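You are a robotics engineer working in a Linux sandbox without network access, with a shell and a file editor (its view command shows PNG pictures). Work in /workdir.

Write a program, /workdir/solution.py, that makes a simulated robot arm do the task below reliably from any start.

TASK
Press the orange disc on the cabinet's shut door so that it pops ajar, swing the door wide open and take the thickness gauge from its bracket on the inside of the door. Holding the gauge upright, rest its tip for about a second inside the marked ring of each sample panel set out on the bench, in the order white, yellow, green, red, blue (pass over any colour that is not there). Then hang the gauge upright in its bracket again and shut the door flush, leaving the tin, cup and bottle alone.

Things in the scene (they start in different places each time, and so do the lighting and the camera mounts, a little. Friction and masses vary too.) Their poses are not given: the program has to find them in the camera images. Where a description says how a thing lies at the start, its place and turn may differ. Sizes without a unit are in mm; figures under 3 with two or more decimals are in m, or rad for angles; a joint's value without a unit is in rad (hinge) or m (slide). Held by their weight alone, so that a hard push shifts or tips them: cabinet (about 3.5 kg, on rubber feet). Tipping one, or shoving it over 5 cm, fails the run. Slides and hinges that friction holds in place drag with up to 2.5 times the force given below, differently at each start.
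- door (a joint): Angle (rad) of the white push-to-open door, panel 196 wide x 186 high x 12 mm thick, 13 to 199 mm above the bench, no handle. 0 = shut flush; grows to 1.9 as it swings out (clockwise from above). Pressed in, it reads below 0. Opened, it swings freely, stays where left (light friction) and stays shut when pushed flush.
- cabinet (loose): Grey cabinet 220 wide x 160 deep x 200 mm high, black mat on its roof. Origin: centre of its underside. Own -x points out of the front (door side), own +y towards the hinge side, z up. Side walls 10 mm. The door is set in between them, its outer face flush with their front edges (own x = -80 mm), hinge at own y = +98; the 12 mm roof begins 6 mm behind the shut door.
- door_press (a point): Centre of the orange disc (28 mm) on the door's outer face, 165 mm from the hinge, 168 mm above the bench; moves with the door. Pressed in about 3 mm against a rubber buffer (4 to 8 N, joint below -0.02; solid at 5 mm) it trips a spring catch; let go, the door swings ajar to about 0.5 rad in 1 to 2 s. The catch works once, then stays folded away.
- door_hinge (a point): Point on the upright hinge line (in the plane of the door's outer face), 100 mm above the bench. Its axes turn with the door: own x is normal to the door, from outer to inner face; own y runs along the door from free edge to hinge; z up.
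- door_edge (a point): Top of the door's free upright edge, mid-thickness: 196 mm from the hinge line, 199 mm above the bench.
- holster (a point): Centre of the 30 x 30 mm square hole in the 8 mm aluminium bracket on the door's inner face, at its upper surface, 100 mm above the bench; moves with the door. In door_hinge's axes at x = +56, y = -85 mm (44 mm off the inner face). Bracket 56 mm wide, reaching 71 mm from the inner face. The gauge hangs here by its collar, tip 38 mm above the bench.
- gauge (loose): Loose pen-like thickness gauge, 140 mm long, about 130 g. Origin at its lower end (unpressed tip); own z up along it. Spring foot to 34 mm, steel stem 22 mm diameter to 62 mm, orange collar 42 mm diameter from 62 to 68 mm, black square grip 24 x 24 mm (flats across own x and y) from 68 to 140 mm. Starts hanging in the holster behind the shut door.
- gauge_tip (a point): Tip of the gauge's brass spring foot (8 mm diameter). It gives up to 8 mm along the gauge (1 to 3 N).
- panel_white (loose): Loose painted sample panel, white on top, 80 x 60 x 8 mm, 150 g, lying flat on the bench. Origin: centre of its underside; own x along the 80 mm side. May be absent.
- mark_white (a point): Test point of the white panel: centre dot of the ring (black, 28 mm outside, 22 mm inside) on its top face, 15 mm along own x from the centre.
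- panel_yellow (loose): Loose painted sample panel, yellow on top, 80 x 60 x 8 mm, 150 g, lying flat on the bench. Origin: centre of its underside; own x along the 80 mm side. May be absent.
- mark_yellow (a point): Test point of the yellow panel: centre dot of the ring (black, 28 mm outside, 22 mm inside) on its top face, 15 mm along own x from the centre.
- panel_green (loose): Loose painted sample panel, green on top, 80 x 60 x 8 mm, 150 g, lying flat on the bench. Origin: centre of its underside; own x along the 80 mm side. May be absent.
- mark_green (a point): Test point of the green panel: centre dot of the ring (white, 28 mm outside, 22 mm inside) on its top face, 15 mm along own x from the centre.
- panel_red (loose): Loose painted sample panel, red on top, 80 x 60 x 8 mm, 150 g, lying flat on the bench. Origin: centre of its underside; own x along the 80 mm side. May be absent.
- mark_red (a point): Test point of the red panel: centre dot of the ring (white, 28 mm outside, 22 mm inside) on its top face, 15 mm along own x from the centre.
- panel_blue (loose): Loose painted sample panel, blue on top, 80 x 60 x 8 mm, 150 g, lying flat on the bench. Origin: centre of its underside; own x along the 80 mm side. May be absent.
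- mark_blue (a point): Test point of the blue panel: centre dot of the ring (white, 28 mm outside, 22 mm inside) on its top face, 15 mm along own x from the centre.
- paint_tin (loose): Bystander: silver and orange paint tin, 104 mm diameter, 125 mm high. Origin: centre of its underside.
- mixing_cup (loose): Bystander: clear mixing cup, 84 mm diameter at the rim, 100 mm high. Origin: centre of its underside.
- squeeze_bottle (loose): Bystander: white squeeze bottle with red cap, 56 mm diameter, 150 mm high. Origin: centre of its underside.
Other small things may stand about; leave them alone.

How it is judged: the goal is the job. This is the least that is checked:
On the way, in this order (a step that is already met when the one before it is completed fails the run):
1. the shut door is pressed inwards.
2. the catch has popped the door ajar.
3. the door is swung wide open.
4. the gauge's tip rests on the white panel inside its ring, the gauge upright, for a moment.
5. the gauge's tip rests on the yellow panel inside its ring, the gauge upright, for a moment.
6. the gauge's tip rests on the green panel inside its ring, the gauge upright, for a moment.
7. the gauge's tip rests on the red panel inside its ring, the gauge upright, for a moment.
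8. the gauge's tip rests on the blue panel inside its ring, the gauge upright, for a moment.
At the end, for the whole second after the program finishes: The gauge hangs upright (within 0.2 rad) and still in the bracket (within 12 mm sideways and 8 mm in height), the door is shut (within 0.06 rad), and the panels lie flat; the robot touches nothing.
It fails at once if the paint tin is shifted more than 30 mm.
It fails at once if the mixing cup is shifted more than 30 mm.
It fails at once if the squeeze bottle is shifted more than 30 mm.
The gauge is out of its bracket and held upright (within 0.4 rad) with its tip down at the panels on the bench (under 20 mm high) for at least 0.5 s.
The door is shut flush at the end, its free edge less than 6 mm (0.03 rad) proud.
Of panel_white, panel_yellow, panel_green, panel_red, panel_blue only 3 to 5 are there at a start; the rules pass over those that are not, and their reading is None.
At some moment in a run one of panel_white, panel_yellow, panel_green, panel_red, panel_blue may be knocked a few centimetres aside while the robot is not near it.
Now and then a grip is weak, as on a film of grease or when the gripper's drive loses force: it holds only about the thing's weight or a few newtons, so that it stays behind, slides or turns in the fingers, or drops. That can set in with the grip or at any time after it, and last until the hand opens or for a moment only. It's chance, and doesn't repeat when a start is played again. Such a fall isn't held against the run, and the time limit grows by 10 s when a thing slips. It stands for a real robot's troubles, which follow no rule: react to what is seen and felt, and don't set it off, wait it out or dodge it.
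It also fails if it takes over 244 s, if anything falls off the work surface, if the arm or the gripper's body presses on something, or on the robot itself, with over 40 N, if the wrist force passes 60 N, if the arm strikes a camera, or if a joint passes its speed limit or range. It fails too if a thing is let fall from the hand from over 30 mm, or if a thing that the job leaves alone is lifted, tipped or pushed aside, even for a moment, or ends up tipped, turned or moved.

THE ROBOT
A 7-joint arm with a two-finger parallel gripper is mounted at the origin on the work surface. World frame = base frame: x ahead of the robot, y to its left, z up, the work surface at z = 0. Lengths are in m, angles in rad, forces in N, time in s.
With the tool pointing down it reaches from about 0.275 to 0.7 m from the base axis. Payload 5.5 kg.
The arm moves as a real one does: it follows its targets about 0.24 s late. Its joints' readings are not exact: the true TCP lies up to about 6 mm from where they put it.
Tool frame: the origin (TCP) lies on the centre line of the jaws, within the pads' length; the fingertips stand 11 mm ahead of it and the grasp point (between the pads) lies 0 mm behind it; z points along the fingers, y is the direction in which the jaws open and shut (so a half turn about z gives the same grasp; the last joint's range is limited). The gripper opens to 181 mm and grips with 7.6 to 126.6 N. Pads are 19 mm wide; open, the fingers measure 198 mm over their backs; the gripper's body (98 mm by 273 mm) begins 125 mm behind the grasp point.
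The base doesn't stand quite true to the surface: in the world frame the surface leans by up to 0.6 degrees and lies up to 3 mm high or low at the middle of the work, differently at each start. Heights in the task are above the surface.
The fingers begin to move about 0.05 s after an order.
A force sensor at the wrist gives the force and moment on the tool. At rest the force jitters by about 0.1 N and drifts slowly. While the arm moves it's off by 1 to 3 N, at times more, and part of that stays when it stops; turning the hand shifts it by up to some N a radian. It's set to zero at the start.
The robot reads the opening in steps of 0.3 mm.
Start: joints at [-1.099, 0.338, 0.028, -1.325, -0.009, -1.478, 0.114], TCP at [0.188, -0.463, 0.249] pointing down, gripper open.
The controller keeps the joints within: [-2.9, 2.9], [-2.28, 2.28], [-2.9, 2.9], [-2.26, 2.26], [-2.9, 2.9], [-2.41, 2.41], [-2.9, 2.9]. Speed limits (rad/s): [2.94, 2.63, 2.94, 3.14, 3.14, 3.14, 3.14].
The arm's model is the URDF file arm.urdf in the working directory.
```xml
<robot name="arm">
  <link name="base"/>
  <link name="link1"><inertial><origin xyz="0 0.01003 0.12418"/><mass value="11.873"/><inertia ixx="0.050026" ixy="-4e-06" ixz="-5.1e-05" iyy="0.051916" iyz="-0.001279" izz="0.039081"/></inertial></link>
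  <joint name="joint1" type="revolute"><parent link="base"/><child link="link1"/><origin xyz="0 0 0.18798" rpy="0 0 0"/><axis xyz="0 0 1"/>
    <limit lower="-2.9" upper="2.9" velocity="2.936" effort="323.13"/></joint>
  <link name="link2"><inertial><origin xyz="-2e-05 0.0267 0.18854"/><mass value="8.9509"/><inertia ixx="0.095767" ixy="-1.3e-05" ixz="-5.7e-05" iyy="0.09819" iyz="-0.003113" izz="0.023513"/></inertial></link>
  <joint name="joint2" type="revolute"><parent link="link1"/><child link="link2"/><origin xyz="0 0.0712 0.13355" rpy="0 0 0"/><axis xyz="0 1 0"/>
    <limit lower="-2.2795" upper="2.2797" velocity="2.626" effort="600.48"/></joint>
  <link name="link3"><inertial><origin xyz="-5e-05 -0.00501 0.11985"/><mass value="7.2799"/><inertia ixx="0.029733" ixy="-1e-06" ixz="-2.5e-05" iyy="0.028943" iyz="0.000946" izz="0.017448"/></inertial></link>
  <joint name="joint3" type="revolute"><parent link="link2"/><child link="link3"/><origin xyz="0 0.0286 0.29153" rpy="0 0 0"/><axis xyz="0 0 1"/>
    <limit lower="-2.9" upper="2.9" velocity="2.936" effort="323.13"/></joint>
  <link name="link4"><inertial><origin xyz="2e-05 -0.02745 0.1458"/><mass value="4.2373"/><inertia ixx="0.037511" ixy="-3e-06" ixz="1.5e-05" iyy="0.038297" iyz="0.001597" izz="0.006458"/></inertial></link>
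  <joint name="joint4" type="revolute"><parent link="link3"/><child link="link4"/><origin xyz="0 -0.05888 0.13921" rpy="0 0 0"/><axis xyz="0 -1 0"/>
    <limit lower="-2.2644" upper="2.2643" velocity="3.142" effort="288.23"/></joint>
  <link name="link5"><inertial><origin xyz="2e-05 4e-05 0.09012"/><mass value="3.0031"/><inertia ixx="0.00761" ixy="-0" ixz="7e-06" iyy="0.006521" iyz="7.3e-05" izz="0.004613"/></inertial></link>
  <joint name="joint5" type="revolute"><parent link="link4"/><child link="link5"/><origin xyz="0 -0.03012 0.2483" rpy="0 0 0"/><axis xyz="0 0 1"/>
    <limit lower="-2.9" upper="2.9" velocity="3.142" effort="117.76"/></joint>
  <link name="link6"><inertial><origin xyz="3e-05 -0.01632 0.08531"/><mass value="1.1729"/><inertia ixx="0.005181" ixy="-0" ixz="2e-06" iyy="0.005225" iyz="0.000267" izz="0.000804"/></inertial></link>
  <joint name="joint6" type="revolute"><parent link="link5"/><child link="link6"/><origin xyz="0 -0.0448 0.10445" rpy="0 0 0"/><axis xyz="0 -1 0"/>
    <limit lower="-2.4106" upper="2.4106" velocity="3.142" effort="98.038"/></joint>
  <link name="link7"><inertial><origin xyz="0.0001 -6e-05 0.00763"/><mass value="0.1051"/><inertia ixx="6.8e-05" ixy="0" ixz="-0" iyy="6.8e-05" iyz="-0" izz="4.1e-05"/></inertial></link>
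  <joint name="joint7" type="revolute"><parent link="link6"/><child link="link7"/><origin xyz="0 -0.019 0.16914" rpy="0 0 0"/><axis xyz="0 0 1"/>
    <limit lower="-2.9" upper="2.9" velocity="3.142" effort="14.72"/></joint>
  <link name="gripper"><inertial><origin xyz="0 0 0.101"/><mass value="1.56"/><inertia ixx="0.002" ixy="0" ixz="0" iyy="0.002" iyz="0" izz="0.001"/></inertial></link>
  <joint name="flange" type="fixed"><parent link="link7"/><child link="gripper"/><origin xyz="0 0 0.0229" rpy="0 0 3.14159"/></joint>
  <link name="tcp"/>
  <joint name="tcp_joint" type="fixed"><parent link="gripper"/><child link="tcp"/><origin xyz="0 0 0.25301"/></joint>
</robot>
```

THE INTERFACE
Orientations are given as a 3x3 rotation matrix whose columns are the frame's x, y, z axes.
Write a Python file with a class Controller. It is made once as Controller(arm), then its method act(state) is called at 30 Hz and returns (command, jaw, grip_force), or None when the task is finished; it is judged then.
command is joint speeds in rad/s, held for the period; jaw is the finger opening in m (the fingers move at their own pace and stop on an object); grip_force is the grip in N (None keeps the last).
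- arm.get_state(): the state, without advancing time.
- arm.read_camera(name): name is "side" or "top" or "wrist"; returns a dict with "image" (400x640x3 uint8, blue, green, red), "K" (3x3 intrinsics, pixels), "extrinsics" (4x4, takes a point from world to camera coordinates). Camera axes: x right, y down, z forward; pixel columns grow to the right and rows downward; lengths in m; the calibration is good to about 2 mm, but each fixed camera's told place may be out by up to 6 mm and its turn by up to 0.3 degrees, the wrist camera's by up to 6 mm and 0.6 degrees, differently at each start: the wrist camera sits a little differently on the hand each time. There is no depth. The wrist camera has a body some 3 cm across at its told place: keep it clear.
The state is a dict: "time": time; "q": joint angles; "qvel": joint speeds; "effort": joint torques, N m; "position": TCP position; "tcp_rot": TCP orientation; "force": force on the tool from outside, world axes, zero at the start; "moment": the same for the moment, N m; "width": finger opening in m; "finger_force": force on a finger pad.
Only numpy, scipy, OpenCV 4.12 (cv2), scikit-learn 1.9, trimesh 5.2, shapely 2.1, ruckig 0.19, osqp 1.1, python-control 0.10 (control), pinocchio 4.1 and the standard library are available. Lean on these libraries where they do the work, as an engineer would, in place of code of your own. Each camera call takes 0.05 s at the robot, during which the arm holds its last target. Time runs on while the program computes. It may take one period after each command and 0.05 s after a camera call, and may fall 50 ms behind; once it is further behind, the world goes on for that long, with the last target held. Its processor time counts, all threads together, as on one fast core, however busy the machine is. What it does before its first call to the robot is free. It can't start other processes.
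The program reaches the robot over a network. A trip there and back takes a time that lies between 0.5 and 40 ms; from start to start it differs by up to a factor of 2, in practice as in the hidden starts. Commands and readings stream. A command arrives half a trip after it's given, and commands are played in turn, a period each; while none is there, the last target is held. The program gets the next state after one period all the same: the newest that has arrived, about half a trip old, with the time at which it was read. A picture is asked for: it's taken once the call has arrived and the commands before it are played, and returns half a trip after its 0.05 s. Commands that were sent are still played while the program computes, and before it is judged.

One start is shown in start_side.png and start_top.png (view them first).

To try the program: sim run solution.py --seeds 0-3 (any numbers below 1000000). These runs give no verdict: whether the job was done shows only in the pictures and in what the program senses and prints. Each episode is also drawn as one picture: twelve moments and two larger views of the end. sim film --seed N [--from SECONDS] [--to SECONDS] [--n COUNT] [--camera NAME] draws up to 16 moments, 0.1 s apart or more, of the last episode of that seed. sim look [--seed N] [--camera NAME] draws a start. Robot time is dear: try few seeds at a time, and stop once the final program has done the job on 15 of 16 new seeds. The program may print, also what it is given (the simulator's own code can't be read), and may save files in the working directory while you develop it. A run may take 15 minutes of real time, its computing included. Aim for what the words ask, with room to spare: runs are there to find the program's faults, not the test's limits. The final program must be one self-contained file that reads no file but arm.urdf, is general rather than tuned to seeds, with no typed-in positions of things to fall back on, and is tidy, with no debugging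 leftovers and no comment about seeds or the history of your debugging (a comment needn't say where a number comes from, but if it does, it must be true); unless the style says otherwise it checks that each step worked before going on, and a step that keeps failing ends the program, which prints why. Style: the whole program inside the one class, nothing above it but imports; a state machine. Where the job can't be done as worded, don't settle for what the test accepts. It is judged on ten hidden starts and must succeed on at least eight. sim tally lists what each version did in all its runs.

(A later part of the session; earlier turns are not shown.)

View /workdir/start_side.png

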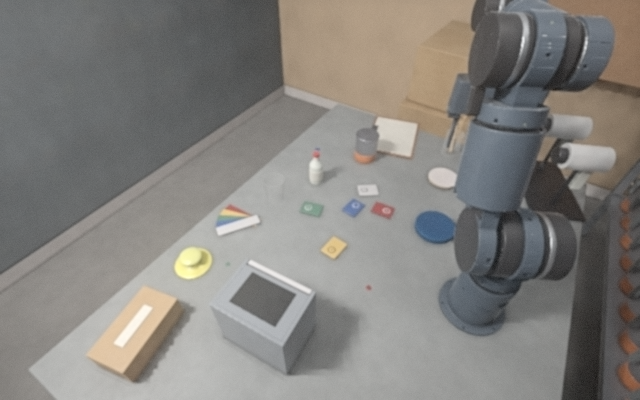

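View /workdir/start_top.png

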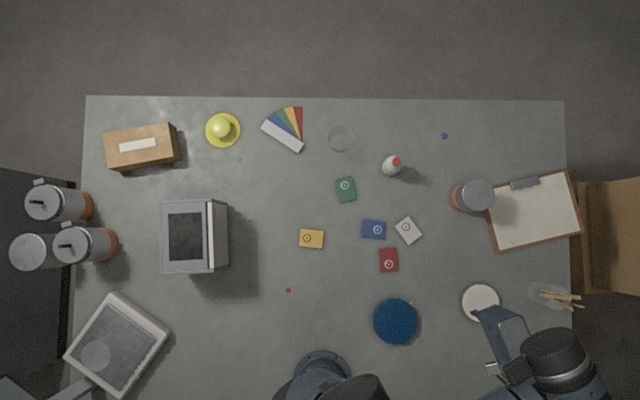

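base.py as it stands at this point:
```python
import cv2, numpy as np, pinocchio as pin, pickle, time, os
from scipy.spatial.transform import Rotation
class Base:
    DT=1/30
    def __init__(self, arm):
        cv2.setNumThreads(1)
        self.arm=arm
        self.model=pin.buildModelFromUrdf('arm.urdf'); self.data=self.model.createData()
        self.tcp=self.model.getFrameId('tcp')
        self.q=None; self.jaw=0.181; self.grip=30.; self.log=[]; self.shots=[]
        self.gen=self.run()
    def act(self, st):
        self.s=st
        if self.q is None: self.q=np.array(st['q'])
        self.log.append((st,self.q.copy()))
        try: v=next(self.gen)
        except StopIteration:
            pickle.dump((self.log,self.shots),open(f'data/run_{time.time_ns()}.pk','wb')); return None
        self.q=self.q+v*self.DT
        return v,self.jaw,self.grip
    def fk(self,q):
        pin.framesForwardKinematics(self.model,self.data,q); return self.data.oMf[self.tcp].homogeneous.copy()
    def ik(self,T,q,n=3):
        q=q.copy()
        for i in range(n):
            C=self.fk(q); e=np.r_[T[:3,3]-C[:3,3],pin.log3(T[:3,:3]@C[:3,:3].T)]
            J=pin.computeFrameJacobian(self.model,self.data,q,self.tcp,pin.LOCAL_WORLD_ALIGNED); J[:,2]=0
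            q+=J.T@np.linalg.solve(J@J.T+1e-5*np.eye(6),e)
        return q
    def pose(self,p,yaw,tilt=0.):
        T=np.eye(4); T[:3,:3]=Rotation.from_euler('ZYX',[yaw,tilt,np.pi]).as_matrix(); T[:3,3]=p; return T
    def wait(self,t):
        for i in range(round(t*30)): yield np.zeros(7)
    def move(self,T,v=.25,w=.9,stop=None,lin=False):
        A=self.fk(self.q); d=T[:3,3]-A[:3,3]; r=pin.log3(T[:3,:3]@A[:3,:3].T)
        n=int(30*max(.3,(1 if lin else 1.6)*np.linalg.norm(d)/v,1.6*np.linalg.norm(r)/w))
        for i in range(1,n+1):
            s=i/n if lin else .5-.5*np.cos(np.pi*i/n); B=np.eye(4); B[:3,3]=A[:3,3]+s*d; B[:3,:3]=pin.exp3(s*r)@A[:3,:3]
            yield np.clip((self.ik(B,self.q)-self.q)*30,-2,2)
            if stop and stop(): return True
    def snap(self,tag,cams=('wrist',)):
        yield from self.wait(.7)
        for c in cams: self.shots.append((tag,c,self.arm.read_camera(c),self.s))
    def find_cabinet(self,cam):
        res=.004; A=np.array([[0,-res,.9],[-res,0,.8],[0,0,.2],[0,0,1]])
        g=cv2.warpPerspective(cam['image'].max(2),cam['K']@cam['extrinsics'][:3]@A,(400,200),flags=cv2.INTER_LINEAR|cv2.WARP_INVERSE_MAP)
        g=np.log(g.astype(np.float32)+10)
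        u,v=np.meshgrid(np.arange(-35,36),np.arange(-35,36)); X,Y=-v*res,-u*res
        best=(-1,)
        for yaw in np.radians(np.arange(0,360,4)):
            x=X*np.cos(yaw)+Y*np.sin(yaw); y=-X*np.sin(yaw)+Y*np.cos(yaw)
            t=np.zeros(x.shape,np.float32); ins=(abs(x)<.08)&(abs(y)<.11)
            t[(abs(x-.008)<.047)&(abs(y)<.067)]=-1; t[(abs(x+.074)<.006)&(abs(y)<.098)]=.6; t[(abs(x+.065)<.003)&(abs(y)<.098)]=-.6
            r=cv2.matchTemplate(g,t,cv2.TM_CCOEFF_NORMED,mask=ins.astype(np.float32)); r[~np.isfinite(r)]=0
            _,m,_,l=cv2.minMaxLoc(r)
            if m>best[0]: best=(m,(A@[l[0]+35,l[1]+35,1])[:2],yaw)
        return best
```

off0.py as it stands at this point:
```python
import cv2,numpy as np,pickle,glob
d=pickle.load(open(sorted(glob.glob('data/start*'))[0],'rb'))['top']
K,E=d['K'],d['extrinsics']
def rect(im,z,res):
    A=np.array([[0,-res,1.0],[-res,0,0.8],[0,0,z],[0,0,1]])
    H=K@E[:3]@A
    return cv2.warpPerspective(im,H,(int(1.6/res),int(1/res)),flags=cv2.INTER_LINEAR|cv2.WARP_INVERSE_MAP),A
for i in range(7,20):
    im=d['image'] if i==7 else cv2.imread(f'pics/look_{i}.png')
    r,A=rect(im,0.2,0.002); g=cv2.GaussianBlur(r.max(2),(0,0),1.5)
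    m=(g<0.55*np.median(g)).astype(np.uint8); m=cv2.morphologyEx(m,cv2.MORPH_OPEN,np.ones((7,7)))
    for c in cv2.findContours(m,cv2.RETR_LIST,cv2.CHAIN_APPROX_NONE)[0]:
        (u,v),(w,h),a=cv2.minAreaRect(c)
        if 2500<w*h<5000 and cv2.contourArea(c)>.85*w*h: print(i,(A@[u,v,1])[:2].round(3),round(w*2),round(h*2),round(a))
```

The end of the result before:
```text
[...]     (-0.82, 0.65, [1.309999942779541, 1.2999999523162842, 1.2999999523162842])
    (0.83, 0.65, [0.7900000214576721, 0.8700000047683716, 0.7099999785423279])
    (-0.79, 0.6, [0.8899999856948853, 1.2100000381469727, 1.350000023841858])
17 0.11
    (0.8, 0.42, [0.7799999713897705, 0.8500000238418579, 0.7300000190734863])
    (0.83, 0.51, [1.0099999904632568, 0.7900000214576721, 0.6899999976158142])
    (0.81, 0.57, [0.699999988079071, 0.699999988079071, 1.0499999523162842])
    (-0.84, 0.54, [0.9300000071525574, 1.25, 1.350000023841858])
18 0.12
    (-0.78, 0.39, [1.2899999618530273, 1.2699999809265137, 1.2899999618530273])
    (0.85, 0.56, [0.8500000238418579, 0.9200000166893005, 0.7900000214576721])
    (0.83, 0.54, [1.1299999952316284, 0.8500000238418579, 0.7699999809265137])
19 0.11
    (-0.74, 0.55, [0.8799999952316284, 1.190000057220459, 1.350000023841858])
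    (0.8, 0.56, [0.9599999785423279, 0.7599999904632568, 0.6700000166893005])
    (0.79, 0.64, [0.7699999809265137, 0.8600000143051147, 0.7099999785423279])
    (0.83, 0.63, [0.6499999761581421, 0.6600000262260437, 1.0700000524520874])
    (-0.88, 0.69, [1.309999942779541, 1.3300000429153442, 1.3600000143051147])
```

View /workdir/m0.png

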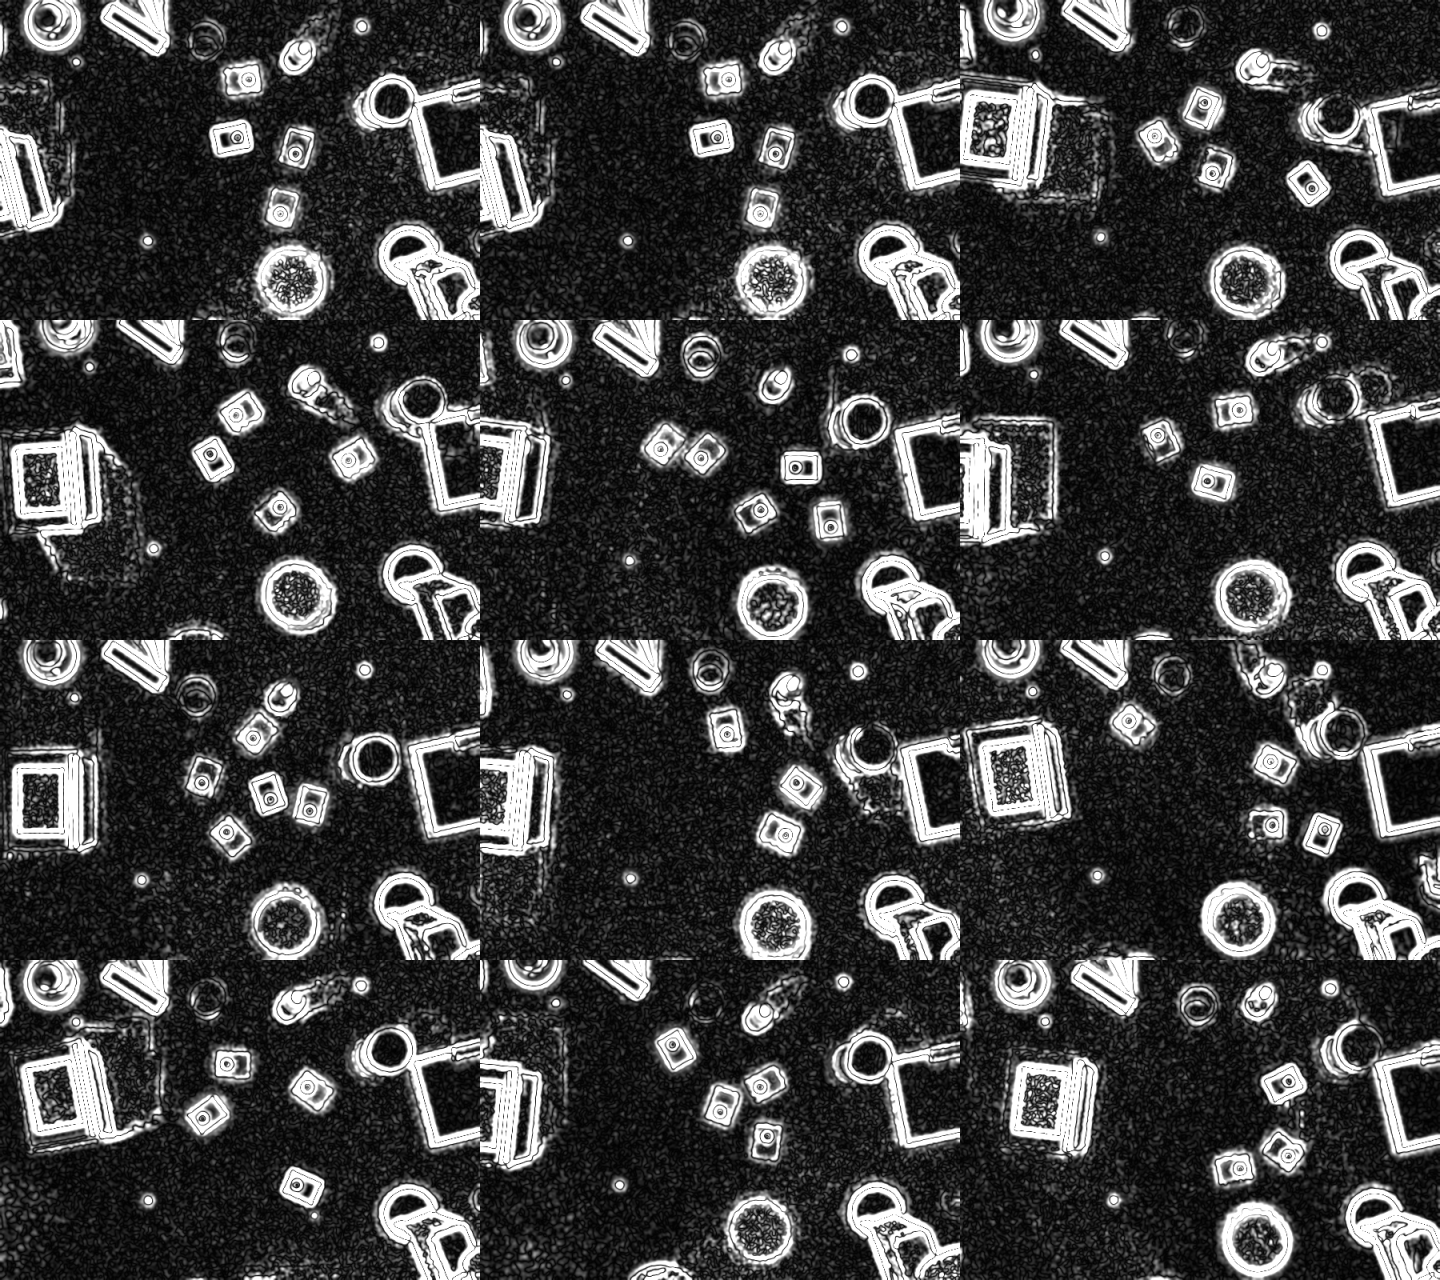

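```bash
cd /workdir; cat > solution.py <<'E'
from collections import Counter, deque
from types import SimpleNamespace

import cv2
import numpy as np
import pinocchio as pin
from ruckig import InputParameter, Ruckig, Trajectory
from scipy import ndimage
from scipy.optimize import least_squares


class Controller:
    """Opens the cabinet, gauges the sample panels, puts the gauge back and shuts the door."""

    class Failed(Exception):
        """A step did not work; its state is tried again."""

    DT = 1 / 30
    MAX_FAILURES = 4
    JOINT_RANGE = np.array([2.9, 2.28, 2.9, 2.26, 2.9, 2.41, 2.9]) - 0.08
    JOINT_SPEED = 1.8

    FULL_OPEN = 0.18
    FINGERTIP = 0.011
    PAD_HALF = 0.0095
    GRIP_FORCE = 50.0

    ROOF = 0.2
    MAT_HALF = (0.05, 0.07)
    HINGE = (-0.08, 0.098, 0.0)
    DOOR_WIDTH, DOOR_THICKNESS, DOOR_TOP = 0.196, 0.012, 0.199
    DISC = (0.0, -0.165, 0.168)
    HOLSTER = (0.056, -0.085, 0.1)
    WIDE_OPEN = 1.7
    CLEAR_HEIGHT = 0.26

    COLLAR_LOW, COLLAR_HIGH, COLLAR_RADIUS = 0.062, 0.068, 0.021
    GAUGE_LENGTH, GRIP_HALF = 0.14, 0.012
    HOLD = np.array([0.0, 0.0, 0.102, 0.0, 0.3])

    ORDER = ("white", "yellow", "green", "red", "blue")
    PANEL_TOP, PANEL_HALF, MARK_OFFSET = 0.008, (0.04, 0.03), 0.015
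    RING_INNER, RING_OUTER = 0.011, 0.014

    def __init__(self, arm):
        cv2.setNumThreads(1)
        self.arm = arm
        self.model = pin.buildModelFromUrdf("arm.urdf")
        self.data = self.model.createData()
        self.tcp_id = self.model.getFrameId("tcp")
        self.reading = None
        self.forces = deque(maxlen=4)
        self.q = None
        self.pose = None
        self.jaw = self.FULL_OPEN
        self.correction = np.eye(4)
        self.mount = None
        self.cabinet = None
        self.door = 0.0
        self.failures = Counter()
        self._enter("survey")

    # ------------------------------------------------------------------ state machine

    def act(self, state):
        self.reading = state
        self.forces.append(np.array(state["force"]))
        if self.q is None:
            self.q = np.array(state["q"])
            self.pose = self._pose_of(self._forward(self.q))
        while self.state is not None:
            try:
                speeds = next(self.steps)
            except StopIteration as finished:
                self._enter(finished.value)
            except self.Failed as reason:
                self._retry(reason)
            else:
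                self.q = self.q + speeds * self.DT
                return speeds, self.jaw, self.GRIP_FORCE
        return None

    def _enter(self, state):
        self.state = state
        if state is not None:
            self.steps = getattr(self, state)()

    def _retry(self, reason):
        self.failures[self.state] += 1
        if self.failures[self.state] < self.MAX_FAILURES:
            print(f"{self.reading['time']:.1f} s, {self.state}: {reason}; trying again")
            self._enter(self.state)
        else:
            print(f"Giving up, '{self.state}' keeps failing: {reason}")
            self._enter(None)

    # ------------------------------------------------------------------ states

    def survey(self):
        """Find the cabinet and the panels from above."""
        yield from self._wait(0.1)
        top = self._look("top", frames=3)
        self.cabinet = self._find_cabinet(top, (0.45, 0.0), (0.45, 0.8), np.arange(0, 2 * np.pi, 0.08))
        self.panels = self._find_panels(top, (0.45, 0.0), (0.35, 0.7))
        if len(self.panels) < 3:
            raise self.Failed(f"only {len(self.panels)} panels seen")
        self.todo = [colour for colour in self.ORDER if colour in self.panels]
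        self.clutter = self._map_clutter(top)
        return "calibrate"

    def calibrate(self):
        """Find how the wrist camera sits on the hand, from the finger pads at several openings."""
        views = []
        spots = np.linspace(self.pose, self._cabinet_viewpoint(), 5)
        for opening, spot in zip((0.18, 0.13, 0.08), spots):
            self.jaw = opening
            yield from self._settle()
            views.append(self._look("wrist"))
        self._fit_mount(views)
        return "press"

    def press(self):
        """Press the disc and see the door pop ajar."""
        yield from self._view_cabinet()
        if self.door < 0.1:
            extra = self.failures["press"]
            yield from self._push_disc(depth=0.0046 + 0.0005 * extra, force=10.0 + extra)
            yield from self._move(self._disc_pose(0.1) + [0, 0, 0.07, 0, 0])
            yield from self._view_cabinet()
        if self.door < 0.25:
            raise self.Failed(f"the door is only {self.door:.2f} rad ajar")
        return "swing_open"

    def swing_open(self):
        """Reach behind the door and push it wide open."""
        if self.failures["swing_open"]:
            yield from self._view_cabinet()
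        start = max(self.door - 0.16, self.door / 2)
        yield from self._swing(start, self.WIDE_OPEN, self.DOOR_THICKNESS + 0.011)
        yield from self._view_holster(self.WIDE_OPEN)
        if self.door < self.WIDE_OPEN - 0.15:
            raise self.Failed(f"the door opened only to {self.door:.2f} rad")
        return "take"

    # ------------------------------------------------------------------ door moves

    def _cabinet_viewpoint(self):
        return self._at(self._cabinet_frame(self.cabinet), (-0.05, 0.0, 0.275), np.pi, 0.15)

    def _view_cabinet(self):
        self.jaw = self.FULL_OPEN
        yield from self._fly(self._cabinet_viewpoint())
        yield from self._settle()
        view = self._look("wrist")
        self.cabinet = self._find_cabinet(view, self.cabinet[:2], (0.14, 0.14),
                                          self.cabinet[3] + np.linspace(-0.09, 0.09, 7))
        self._fit_door(view)

    def _view_holster(self, angle):
        self.jaw = 0.1
        door = self._door_frame(self.cabinet, angle)
        yield from self._fly(self._at(door, (0.05, self.HOLSTER[1], 0.245), 0.0, 0.15))
        yield from self._settle()
        view = self._look("wrist", frames=2)
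        self._fit_door(view)
        return view

    def _disc_pose(self, gap):
        """Hand pose with the corner of the shut fingertips `gap` in front of the shut door's disc."""
        tilt = 0.4
        corner = pin.rpy.rpyToMatrix(np.pi, tilt, np.pi) @ [-self.PAD_HALF, 0.0, self.FINGERTIP]
        return self._at(self._door_frame(self.cabinet, 0.0), self.DISC - corner - [gap, 0, 0], np.pi, tilt)

    def _push_disc(self, depth, force):
        """Push the disc `depth` past the first resistance, or until `force`, and ease off again."""
        self.jaw = 0.0
        gap = 0.012 + 0.17 * max(self.door, 0.0)
        yield from self._move(self._disc_pose(gap + 0.025) + [0, 0, 0.06, 0, 0])
        yield from self._move(self._disc_pose(gap + 0.025), speed=0.1)
        yield from self._move(self._disc_pose(gap), speed=0.05)
        yield from self._settle()
        inward = self._cabinet_frame(self.cabinet)[:3, 0]
        rest = self._force()
        push = lambda: (rest - self._force()) @ inward
        if not (yield from self._move(self._disc_pose(-0.008), speed=0.006, until=lambda: push() > 1.3)):
            raise self.Failed("the door was not felt")
        ahead = (self.pose[:3] - self.reading["position"]) @ inward + 0.0006
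        yield from self._shift(inward * max(depth - ahead, 0.0), speed=0.004, until=lambda: push() > force)
        yield from self._wait(0.5)
        yield from self._shift(-inward * 0.007, speed=0.015)

    def _swing(self, start, end, offset):
        """Lower the shut fingers at door angle `start` and sweep them to `end`, `offset` along the door's normal."""
        def place(angle):
            pose = self._at(self._door_frame(self.cabinet, angle), (offset, -0.165, 0.183))
            pose[3] = self.cabinet[3] - np.pi + np.interp(angle, (0.2, self.WIDE_OPEN), (0.0, np.pi - self.WIDE_OPEN))
            return self._unwrap(pose)

        self.jaw = 0.0
        above = place(start)
        above[2] = self.CLEAR_HEIGHT - 0.02
        yield from self._fly(above)
        yield from self._settle()
        yield from self._move(place(start), speed=0.04, limit=5.0)
        arc = abs(end - start)
        yield from self._follow(lambda s: place(start + s * (end - start)), 0.165 * arc, arc, speed=0.07, accel=0.06)
        yield from self._wait(0.3)
        yield from self._move(place(end - 0.05 * np.sign(end - start)) + [0, 0, 0.01, 0, 0])
        yield from self._rise()

    # ------------------------------------------------------------------ frames

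    @staticmethod
    def _frame(origin, yaw=0.0, pitch=0.0, roll=0.0):
        return pin.SE3(pin.rpy.rpyToMatrix(roll, pitch, yaw), np.array(origin, float)).homogeneous

    @staticmethod
    def _apply(frame, points):
        return np.asarray(points) @ frame[:3, :3].T + frame[:3, 3]

    @staticmethod
    def _wrap(angle):
        return (angle + np.pi) % (2 * np.pi) - np.pi

    def _tool_frame(self, pose):
        return self._frame(pose[:3], pose[3], pose[4], np.pi)

    def _pose_of(self, tool):
        _, tilt, yaw = pin.rpy.matrixToRpy(tool[:3, :3])
        return self._unwrap(np.r_[tool[:3, 3], yaw, tilt])

    def _unwrap(self, pose):
        """The same pose with its yaw within half a turn of the arm's heading, as the last joint needs."""
        heading = np.arctan2(pose[1], pose[0])
        return np.r_[pose[:3], heading + self._wrap(pose[3] - heading), pose[4]]

    def _at(self, frame, point, yaw=0.0, tilt=0.0):
        """Hand pose given in an upright frame."""
        return self._unwrap(np.r_[self._apply(frame, point), np.arctan2(frame[1, 0], frame[0, 0]) + yaw, tilt])

    def _cabinet_frame(self, cabinet):
        return self._frame(cabinet[:3], cabinet[3])

    def _door_frame(self, cabinet, angle):
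        return self._cabinet_frame(cabinet) @ self._frame(self.HINGE, -angle)

    # ------------------------------------------------------------------ motion

    def _forward(self, q):
        pin.framesForwardKinematics(self.model, self.data, q)
        return self.data.oMf[self.tcp_id].homogeneous

    def _inverse(self, pose, q, rounds=3):
        """Joint angles for `pose` near `q`, with the third joint left as it is, and the error that remains."""
        goal = self._tool_frame(pose)
        for _ in range(rounds):
            tool = self._forward(q)
            error = np.r_[goal[:3, 3] - tool[:3, 3], pin.log3(goal[:3, :3] @ tool[:3, :3].T)]
            jacobian = pin.computeFrameJacobian(self.model, self.data, q, self.tcp_id, pin.LOCAL_WORLD_ALIGNED)
            jacobian[:, 2] = 0.0
            step = jacobian.T @ np.linalg.solve(jacobian @ jacobian.T + 1e-5 * np.eye(6), error)
            q = q + step / max(1.0, np.abs(step).max() / 0.3)
        return q, np.linalg.norm(error)

    def _reachable(self, *poses):
        """Whether the hand can go through `poses` in turn, clear of the joint stops and of singularities."""
        q, last = self.q, self.pose
        for pose in poses:
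            for between in np.linspace(last, pose, 2 + int(np.abs(pose - last).max() / 0.3))[1:]:
                q, error = self._inverse(between, q, rounds=6)
                if error > 1e-3 or (np.abs(q) > self.JOINT_RANGE).any() or max(q[3], q[5]) > -0.3:
                    return False
            last = pose
        return True

    def _force(self):
        return np.mean(self.forces, axis=0)

    def _wait(self, seconds):
        for _ in range(round(seconds / self.DT)):
            yield np.zeros(7)

    def _settle(self):
        """Wait until the arm has caught up with its target and the fingers have stopped."""
        yield from self._wait(0.2)
        for _ in range(8):
            position, width = self.reading["position"], self.reading["width"]
            yield from self._wait(0.13)
            if np.linalg.norm(self.reading["position"] - position) < 3e-4 and abs(self.reading["width"] - width) < 5e-4:
                return

    def _follow(self, path, length, turn, speed=0.25, accel=0.4, until=None, limit=14.0):
        """Run along path(0..1). Returns True if `until` stopped it; fails if the force changes by over `limit`."""
        scale = max(length, turn * 0.25, 1e-4)
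        plan, profile = InputParameter(1), Trajectory(1)
        plan.target_position = [1.0]
        plan.max_velocity = [min(speed / max(length, 1e-4), 1.1 / max(turn, 1e-4))]
        plan.max_acceleration, plan.max_jerk = [accel / scale], [5 * accel / scale]
        Ruckig(1).calculate(plan, profile)
        rest = self._force()
        for tick in range(1, int(profile.duration / self.DT) + 2):
            pose = path(profile.at_time(min(tick * self.DT, profile.duration))[0][0])
            q, error = self._inverse(pose, self.q)
            if error > 0.005 or (np.abs(q) > self.JOINT_RANGE + 0.05).any():
                raise self.Failed("the arm is at the end of its reach")
            self.pose = pose
            speeds = (q - self.q) / self.DT
            yield speeds / max(1.0, np.abs(speeds).max() / self.JOINT_SPEED)
            if until is not None and until():
                return True
            if np.linalg.norm(self._force() - rest) > limit:
                raise self.Failed("the hand ran into something")
        return False

    def _move(self, goal, **options):
        start = self.pose
        change = goal - start
        return (yield from self._follow(lambda s: start + s * change, np.linalg.norm(change[:3]),
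                                        np.linalg.norm(change[3:]), **options))

    def _shift(self, offset, **options):
        return (yield from self._move(self.pose + np.r_[offset, 0.0, 0.0], **options))

    def _rise(self, height=CLEAR_HEIGHT - 0.02):
        if self.pose[2] < height - 0.002:
            yield from self._shift((0.0, 0.0, height - self.pose[2]), speed=0.15, limit=30.0)

    def _fly(self, goal):
        """Go up above everything on the bench, then to `goal` in an arc about the base."""
        yield from self._rise()
        polar = lambda pose: np.r_[np.hypot(*pose[:2]), np.arctan2(pose[1], pose[0]), pose[2:]]
        start, change = polar(self.pose), polar(goal) - polar(self.pose)

        def path(s):
            radius, heading, *rest = start + s * change
            return np.r_[radius * np.cos(heading), radius * np.sin(heading), rest]

        length = np.linalg.norm([change[0], change[1] * (start[0] + change[0] / 2), change[2]])
        yield from self._follow(path, length, np.linalg.norm(change[3:]), speed=0.35)

    # ------------------------------------------------------------------ image tools

    def _look(self, name, frames=1):
        """A picture (the mean of `frames`) with its projection matrix from world points to pixels."""
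        shots = [self.arm.read_camera(name) for _ in range(frames)]
        view = SimpleNamespace(image=np.mean([shot["image"] for shot in shots], axis=0, dtype=np.float32),
                               K=shots[-1]["K"], extrinsics=shots[-1]["extrinsics"], width=self.reading["width"])
        if name == "wrist":
            if self.mount is None:
                self.mount = view.extrinsics @ self._forward(np.array(self.reading["q"]))
            view.tool = np.linalg.inv(view.extrinsics) @ self.mount
            view.extrinsics = self.correction @ view.extrinsics
        view.P = view.K @ view.extrinsics[:3]
        return view

    @staticmethod
    def _project(P, points):
        pixels = points @ P[:, :3].T + P[:, 3]
        return pixels[..., :2] / pixels[..., 2:]

    @staticmethod
    def _sample(image, pixels):
        pixels = pixels.astype(np.float32)
        return cv2.remap(image, pixels[..., 0], pixels[..., 1], cv2.INTER_LINEAR, borderMode=cv2.BORDER_REPLICATE)

    @staticmethod
    def _grey(view):
        return cv2.GaussianBlur(view.image.mean(axis=2), (0, 0), 0.8)

    @staticmethod
    def _plan_view(view, centre, half, height, step):
        """The picture laid on a level plane, with x along the columns and y along the rows, and its corner."""
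        corner = np.subtract(centre[:2], half)
        to_world = np.array([[step, 0, corner[0]], [0, step, corner[1]], [0, 0, height], [0, 0, 1]])
        size = [round(2 * h / step) + 1 for h in half]
        return cv2.warpPerspective(view.image, view.P @ to_world, size, borderMode=cv2.BORDER_REPLICATE,
                                   flags=cv2.INTER_CUBIC | cv2.WARP_INVERSE_MAP), corner

    @staticmethod
    def _grid(radius, step, yaw=0.0):
        """Own x and y of the cells of a square template whose axes are turned by `yaw`."""
        cells = round(radius / step)
        x, y = np.meshgrid(*[np.arange(-cells, cells + 1) * step] * 2)
        return x * np.cos(yaw) + y * np.sin(yaw), y * np.cos(yaw) - x * np.sin(yaw)

    @staticmethod
    def _correlate(image, template, mask, noise):
        """Normalised correlation with a masked template; areas flatter than `noise` score low."""
        weights = np.float32(mask / mask.sum())
        template = template - (template * weights).sum()
        template = np.float32(template * weights / np.sqrt((template ** 2 * weights).sum()))
        image = image - image.mean()
        variance = cv2.filter2D(image ** 2, -1, weights) - cv2.filter2D(image, -1, weights) ** 2
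        return cv2.filter2D(image, -1, template) / np.sqrt(np.maximum(variance, 0) + noise ** 2)

    @staticmethod
    def _outline(corners, spacing=0.006):
        """A polyline cut into short segments. Seen from above, the brighter side is on their right."""
        corners = np.array(corners, float)
        runs = [np.linspace(a, b, 2 + int(np.linalg.norm(b - a) / spacing)) for a, b in zip(corners, corners[1:])]
        return np.concatenate([np.stack([run[:-1], run[1:]], axis=1) for run in runs])

    def _arc(self, radius, height, start=0.0, end=2 * np.pi, count=36):
        angles = np.linspace(start, end, count + 1)
        return self._outline(np.c_[radius * np.cos(angles), radius * np.sin(angles), 0 * angles + height], 1.0)

    @staticmethod
    def _normals(segments):
        along = segments[..., 1, :] - segments[..., 0, :]
        return along[..., ::-1] * [-1, 1] / np.linalg.norm(along, axis=-1, keepdims=True)

    def _slope(self, image, pixels, normals):
        """Rise of a grey image along the normals; for a colour image, the size of the change."""
        change = self._sample(image, pixels + normals) - self._sample(image, pixels - normals)
        return change if image.ndim == 2 else np.linalg.norm(change, axis=-1)

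    def _best_outline(self, image, outlines):
        """Index of the projected outline that lies best on the edges of the image."""
        slopes = self._slope(image, outlines.mean(axis=-2), self._normals(outlines))
        return np.tanh(slopes / 30).mean(axis=1).argmax()

    def _fit(self, images, outlines, guess, spread, reaches, contrast=6.0):
        """Move the projected outlines(parameters), one for each image, onto the edges within `reaches` pixels.

        Returns the parameters and the share of the segments that then lie on an edge.
        """
        def nearest_edges(image, segments, reach):
            offsets = np.arange(-reach, reach + 0.1, 0.5)
            middles, normals = segments.mean(axis=1), self._normals(segments)
            slopes = self._slope(image, middles[:, None] + offsets[:, None] * normals[:, None], normals[:, None])
            peak = slopes[:, 1:-1].argmax(axis=1) + 1
            before, top, after = (slopes[np.arange(len(peak)), peak + k] for k in (-1, 0, 1))
            offset = offsets[peak] + np.clip(0.25 * (before - after) / np.minimum(before - 2 * top + after, -1e-3), -0.5, 0.5)
            return middles + offset[:, None] * normals, normals, (top > contrast) & (top >= before) & (top >= after)

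        guess, spread = np.array(guess, float), np.array(spread, float)
        misses = lambda values: ((np.concatenate(outlines(values)).mean(axis=1) - edges) * normals).sum(axis=1)[found]
        change = np.zeros(len(guess))
        for reach in reaches:
            seen = [nearest_edges(*pair, reach) for pair in zip(images, outlines(guess + change * spread))]
            edges, normals, found = map(np.concatenate, zip(*seen))
            noise = max(0.5, reach / 5)
            change = least_squares(lambda c: np.r_[misses(guess + c * spread) / noise, c], change,
                                   loss="cauchy", max_nfev=15).x
        values = guess + change * spread
        return values, np.sum(np.abs(misses(values)) < 1.0) / len(found)

    # ------------------------------------------------------------------ perception

    def _fit_mount(self, views):
        def pads(width):
            x, y, z = self.PAD_HALF, width / 2, self.FINGERTIP
            return np.concatenate([self._outline([(-x, -y, -0.045), (-x, -y, z), (x - 0.002, -y, z)], 0.002),
                                   self._outline([(x - 0.002, y, z), (-x, y, z), (-x, y, -0.045)], 0.002)])

        edges = [pads(view.width) for view in views]
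        correction = lambda c: self._frame(c[:3], *c[3:])
        outlines = lambda c: [self._project(views[0].K @ (correction(c) @ self.mount)[:3], edge) for edge in edges]
        best, share = self._fit([self._grey(view) for view in views], outlines, np.zeros(6),
                                [0.004] * 3 + [0.007] * 3, (20, 10, 4, 2))
        if share < 0.5:
            raise self.Failed("the finger pads were not made out")
        self.correction = correction(best)

    def _find_cabinet(self, view, centre, half, yaws):
        """Rough (x, y, z, yaw) of the cabinet, from the mat and the top of the shut door."""
        step = 0.004
        plan, corner = self._plan_view(view, centre, half, self.ROOF, step)
        shade = np.log(np.maximum(plan.mean(axis=2), 0) + 10)
        matches = []
        for yaw in yaws:
            x, y = self._grid(0.14, step, yaw)
            template = -1.0 * ((np.abs(x) < self.MAT_HALF[0]) & (np.abs(y) < self.MAT_HALF[1]))
            template += (np.abs(y) < 0.098) * (0.6 * (np.abs(x + 0.074) < 0.006) - 0.6 * (np.abs(x + 0.065) < 0.003))
            scores = self._correlate(shade, template, (np.abs(x) < 0.08) & (np.abs(y) < 0.11), 0.08)
            _, score, _, cell = cv2.minMaxLoc(scores)
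            matches.append((score, *(corner + np.array(cell) * step), 0.0, yaw))
        score, *cabinet = max(matches)
        if score < 0.45:
            raise self.Failed("the cabinet was not found")
        return np.array(cabinet)

    def _fit_door(self, view):
        """Refine the cabinet's pose and measure the door's angle, from the mat and the door's top."""
        grey = self._grey(view)
        (a, b), z = self.MAT_HALF, self.ROOF
        mat = self._outline([(-a, -b, z), (a, -b, z), (a, b, z), (-a, b, z), (-a, -b, z)])
        t, w, z = self.DOOR_THICKNESS, self.DOOR_WIDTH, self.DOOR_TOP
        top = self._outline([(0, 0, z), (t, 0, z), (t, -w, z), (0, -w, z), (0, 0, z)], 0.004)
        mat_seen = lambda c: self._project(view.P @ self._cabinet_frame(c), mat)
        top_seen = lambda c, angle: self._project(view.P @ self._door_frame(c, angle), top)
        cabinet, mat_share = self._fit([grey], lambda c: [mat_seen(c)], self.cabinet,
                                       (0.005, 0.005, 0.004, 0.02), (12, 5, 2))
        angles = np.arange(-0.02, 1.95, 0.01)
        angle = angles[self._best_outline(grey, np.array([top_seen(cabinet, angle) for angle in angles]))]
        both, share = self._fit([grey, grey], lambda c: [mat_seen(c), top_seen(c, c[4])], np.r_[cabinet, angle],
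                                (0.003, 0.003, 0.004, 0.01, 0.02), (4, 2))
        if share < 0.4:
            raise self.Failed("the cabinet and its door were not made out")
        self.cabinet, self.door = both[:4], both[4]

    def _find_panels(self, view, centre, half, height=PANEL_TOP, least=0.6):
        """Rough (x, y, z, yaw) of the marks in view, by colour: rings that sit rightly on a plain rectangle."""
        step = 0.002
        plan, corner = self._plan_view(view, centre, half, height, step)
        radius = np.hypot(*self._grid(0.02, step))
        ring = np.exp(-((radius - (self.RING_INNER + self.RING_OUTER) / 2) / 0.003) ** 2)
        scores = self._correlate(plan.mean(axis=2), ring, radius < 0.019, 2.0)
        strength = np.abs(scores)
        shade = np.log(cv2.GaussianBlur(np.maximum(plan, 0), (0, 0), 1.0) + 10)
        shade -= np.median(np.log(view.image[::4, ::4] + 10), axis=(0, 1))
        tint = shade - 0.7 * shade.mean(axis=2, keepdims=True)
        along, ends = np.linspace(-0.8, 0.8, 5), np.ones(5)
        rim = np.r_[along, along, ends, -ends], np.r_[ends, -ends, along, along]
        yaws = np.arange(0, 2 * np.pi, 0.1)

        def on_rim(image, cell, margin):
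            x, y = (side * (size + margin) for side, size in zip(rim, self.PANEL_HALF))
            points = np.exp(1j * yaws)[:, None] * (x - self.MARK_OFFSET + 1j * y) / step
            return self._sample(image, np.dstack([points.real, points.imag]) + cell)

        found = []
        for row, column in np.argwhere((strength > least) & (strength == ndimage.maximum_filter(strength, 15))):
            cell = np.array([column, row])
            inside, outside = on_rim(tint, cell, -0.005), on_rim(tint, cell, 0.006)
            paint = np.median(inside, axis=(0, 1))
            within, beyond = (np.linalg.norm(values - paint, axis=2) for values in (inside, outside))
            fits = ((beyond - within) / (beyond + within + 0.03)).mean(axis=1)
            blue, green, red = paint
            if scores[row, column] < 0:
                colour = "yellow" if red - blue > 0.17 else "white"
            else:
                colour = ("blue", "green", "red")[np.argmax(paint)]
            if fits.max() > 0.15:
                mark = np.r_[corner + cell * step, height, yaws[fits.argmax()]]
                found.append((strength[row, column] + 0.5 * fits.max(), colour, mark))
        return {colour: mark for _, colour, mark in sorted(found, key=lambda item: item[0])}

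    def _map_clutter(self, view):
        """Map of the bench, 0 where it is bare or holds a panel and up to 1 at the edges of other things."""
        step = 0.004
        plan, corner = self._plan_view(view, (0.4, 0.0), (0.6, 0.8), 0.02, step)
        shade = np.log(np.maximum(plan, 0) + 20)
        edges = np.linalg.norm(cv2.GaussianBlur(shade, (0, 0), 0.8) - cv2.GaussianBlur(shade, (0, 0), 2.0), axis=2)
        cells = np.clip((edges / np.median(edges) - 3) / 5, 0, 1)
        for mark in self.panels.values():
            centre = self._apply(self._frame(mark[:3], mark[3]), (-self.MARK_OFFSET, 0, 0))[:2]
            box = cv2.boxPoints(((centre - corner) / step, np.add(self.PANEL_HALF, 0.016) * 2 / step, np.degrees(mark[3])))
            cv2.fillConvexPoly(cells, np.int32(box.round()), 0)
        return SimpleNamespace(cells=cells, corner=corner, step=step)

    @staticmethod
    def _orange(view):
        blue, green, red = cv2.split(cv2.GaussianBlur(view.image, (0, 0), 0.8))
        return 100 * (red - np.maximum(green, blue)) / (red + 30)

    def _see_hanging_gauge(self, view):
        """(x, y, z, yaw) of the tip of the gauge in the holster, or None if it is not there."""
        door = self._door_frame(self.cabinet, self.door)
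        seat = self._at(door, self.HOLSTER)[:4] - [0, 0, self.COLLAR_LOW, 0]
        seen = lambda g, edge: self._project(view.P @ self._frame(g[:3], g[3]), edge)
        collar = self._arc(self.COLLAR_RADIUS, self.COLLAR_HIGH - 0.001, 2.0, -2.0)
        gauge, share = self._fit([self._orange(view)], lambda g: [seen(g, collar)], seat,
                                 (0.004, 0.004, 0.0003, 1e-3), (8, 4, 2), contrast=3.0)
        if share < 0.5:
            return None
        h = self.GRIP_HALF
        square = lambda z: self._outline([(h, -h, z), (h, h, z), (-h, h, z), (-h, -h, z), (h, -h, z)], 0.003)
        grip = np.concatenate([square(self.GAUGE_LENGTH), square(self.COLLAR_HIGH)[:9]])
        tries = [gauge + (x, y, 0, yaw) for yaw in np.arange(-0.8, 0.8, 0.04) for x in (-0.001, 0, 0.001) for y in (-0.001, 0, 0.001)]
        gauge[3] = tries[self._best_outline(cv2.GaussianBlur(view.image, (0, 0), 0.8), np.array([seen(g, grip) for g in tries]))][3]
        return gauge
E
cat > dev.py <<'E'
import sys; sys.path.insert(0,'/workdir')
import pickle,time,numpy as np
import solution
np.set_printoptions(precision=4,suppress=True,linewidth=150)
class Dev(solution.Controller):
    def __init__(s,arm):
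        s.log=[]; s.shots=[]; s.fits=[]; super().__init__(arm)
    def _enter(s,st):
        if s.reading: print(f"{s.reading['time']:.1f} -> {st}  cab {s.cabinet} door {s.door:.3f}")
        super()._enter(st)
    def _look(s,name,frames=1):
        v=super()._look(name,frames); d=dict(vars(v)); d['image']=v.image.round().astype(np.uint8)
        d['ctx']={k:np.copy(getattr(s,k)) for k in ('cabinet','door','hold','pose','mount','correction') if getattr(s,k,None) is not None}
        s.shots.append((s.state,name,d,s.reading)); return v
    def _fit(s,images,outlines,*a,**k):
        r=super()._fit(images,outlines,*a,**k); s.fits.append((len(s.shots)-1,sys._getframe(1).f_code.co_name,r[0],r[1],np.concatenate(outlines(r[0])).mean(1))); return r
    def act(s,st):
        try: r=super().act(st)
        except Exception:
            import traceback; traceback.print_exc(file=sys.stdout); r=None
        s.log.append((st,s.pose,s.state))
        if r is None:
            f=f'data/run_{time.time_ns()}.pk'; print(f); pickle.dump((s.log,s.shots,s.fits),open(f,'wb'))
        return r
class Controller(Dev): pass
E
cat > offl.py <<'E'
import cv2,numpy as np,pickle,glob,time
from types import SimpleNamespace as NS
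import solution
np.set_printoptions(precision=4,suppress=True,linewidth=150)
class C(solution.Controller):
    def _fit(s,images,outlines,*a,**k):
        r=super()._fit(images,outlines,*a,**k); s.last=np.concatenate(outlines(r[0])).mean(1)
        if s.verbose: print('  fit',r[0],round(r[1],2))
        return r
c=C(None); c.verbose=True
def load(i): return pickle.load(open(sorted(glob.glob('data/run*'))[i],'rb'))
def view(sh):
    d=dict(sh[2]); d['image']=d['image'].astype(np.float32)
    for k,v in d.pop('ctx',{}).items(): setattr(c,k,v)
    return NS(**d)
def draw(v,pts,z=3,box=None):
    im=cv2.resize(np.uint8(v.image),None,fx=z,fy=z,interpolation=cv2.INTER_CUBIC)
    for p in pts: cv2.circle(im,tuple((p*z+(z-1)/2).round().astype(int)),1,(255,0,255),-1)
    return im if box is None else im[box[1]*z:box[3]*z,box[0]*z:box[2]*z]
E
cat > off5.py <<'E'
from offl import *
log,shots=load(0)
def V(i):
    v=view(shots[i]); st=shots[i][3]; v.width=st['width']
    if shots[i][1]=='wrist': v.extrinsics=c.correction@v.extrinsics
    v.P=v.K@v.extrinsics[:3]; return v
c.mount=shots[0][2]['extrinsics']@c._forward(shots[0][3]['q'])
t=time.time();c._fit_mount([V(0),V(3),V(4)]);print(time.time()-t)
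t=time.time();c.cabinet=c._find_cabinet(V(1),(0.45, 0.0), (0.45, 0.8), np.arange(0, 2 * np.pi, 0.08));print(c.cabinet,time.time()-t)
c.panels=c._find_panels(V(1),(0.45, 0.0), (0.35, 0.7));print(c.panels)
cv2.imwrite('m1.png',c._map_clutter(V(1)).cells*255)
for i in (8,9,15,18,21):
    if i<18: print(c._find_cabinet(V(i),c.cabinet[:2],(.14,.14),c.cabinet[3]+np.linspace(-.09,.09,7)))
    t=time.time();c._fit_door(V(i));print(i,time.time()-t)
    if i>=18: print(c._see_hanging_gauge(V(i)),c._at(c._door_frame(c.cabinet,c.door),c.HOLSTER))
v=V(1)
for i in range(8,20):
    v.image=cv2.imread(f'pics/look_{i}.png').astype(np.float32)
    print(i,c._find_cabinet(v,(0.45, 0.0), (0.45, 0.8), np.arange(0, 2 * np.pi, 0.08)),{k:m[:2].round(2).tolist() for k,m in c._find_panels(v,(0.45, 0.0), (0.35, 0.7)).items()})
E
python off5.py
```

```text
  fit [ 0.003   0.0034 -0.0026 -0.0051 -0.0084 -0.0041] 0.96
0.21774959564208984
[0.424 0.44  0.    1.44 ] 2.5811545848846436
{'blue': array([ 0.664, -0.144,  0.008,  3.7  ]), 'yellow': array([ 0.442, -0.15 ,  0.008,  5.5  ]), 'green': array([ 0.586, -0.28 ,  0.008,  3.5  ])}
[0.42  0.432 0.    1.44 ]
  fit [0.4187 0.4332 0.0032 1.4519] 0.94
  fit [ 0.4188  0.4333  0.0032  1.4502 -0.0014] 0.97
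8 0.13245534896850586
[ WARN:0@4.522] global loadsave.cpp:1063 imwrite_ Unsupported depth image for selected encoder is fallbacked to CV_8U.
Traceback (most recent call last):
  File "/workdir/off5.py", line 13, in <module>
    if i<18: print(c._find_cabinet(V(i),c.cabinet[:2],(.14,.14),c.cabinet[3]+np.linspace(-.09,.09,7)))
                   ~~~~~~~~~~~~~~~^^^^^^^^^^^^^^^^^^^^^^^^^^^^^^^^^^^^^^^^^^^^^^^^^^^^^^^^^^^^^^^^^^^
  File "/workdir/solution.py", line 480, in _find_cabinet
    raise self.Failed("the cabinet was not found")
solution.Controller.Failed: the cabinet was not found
```

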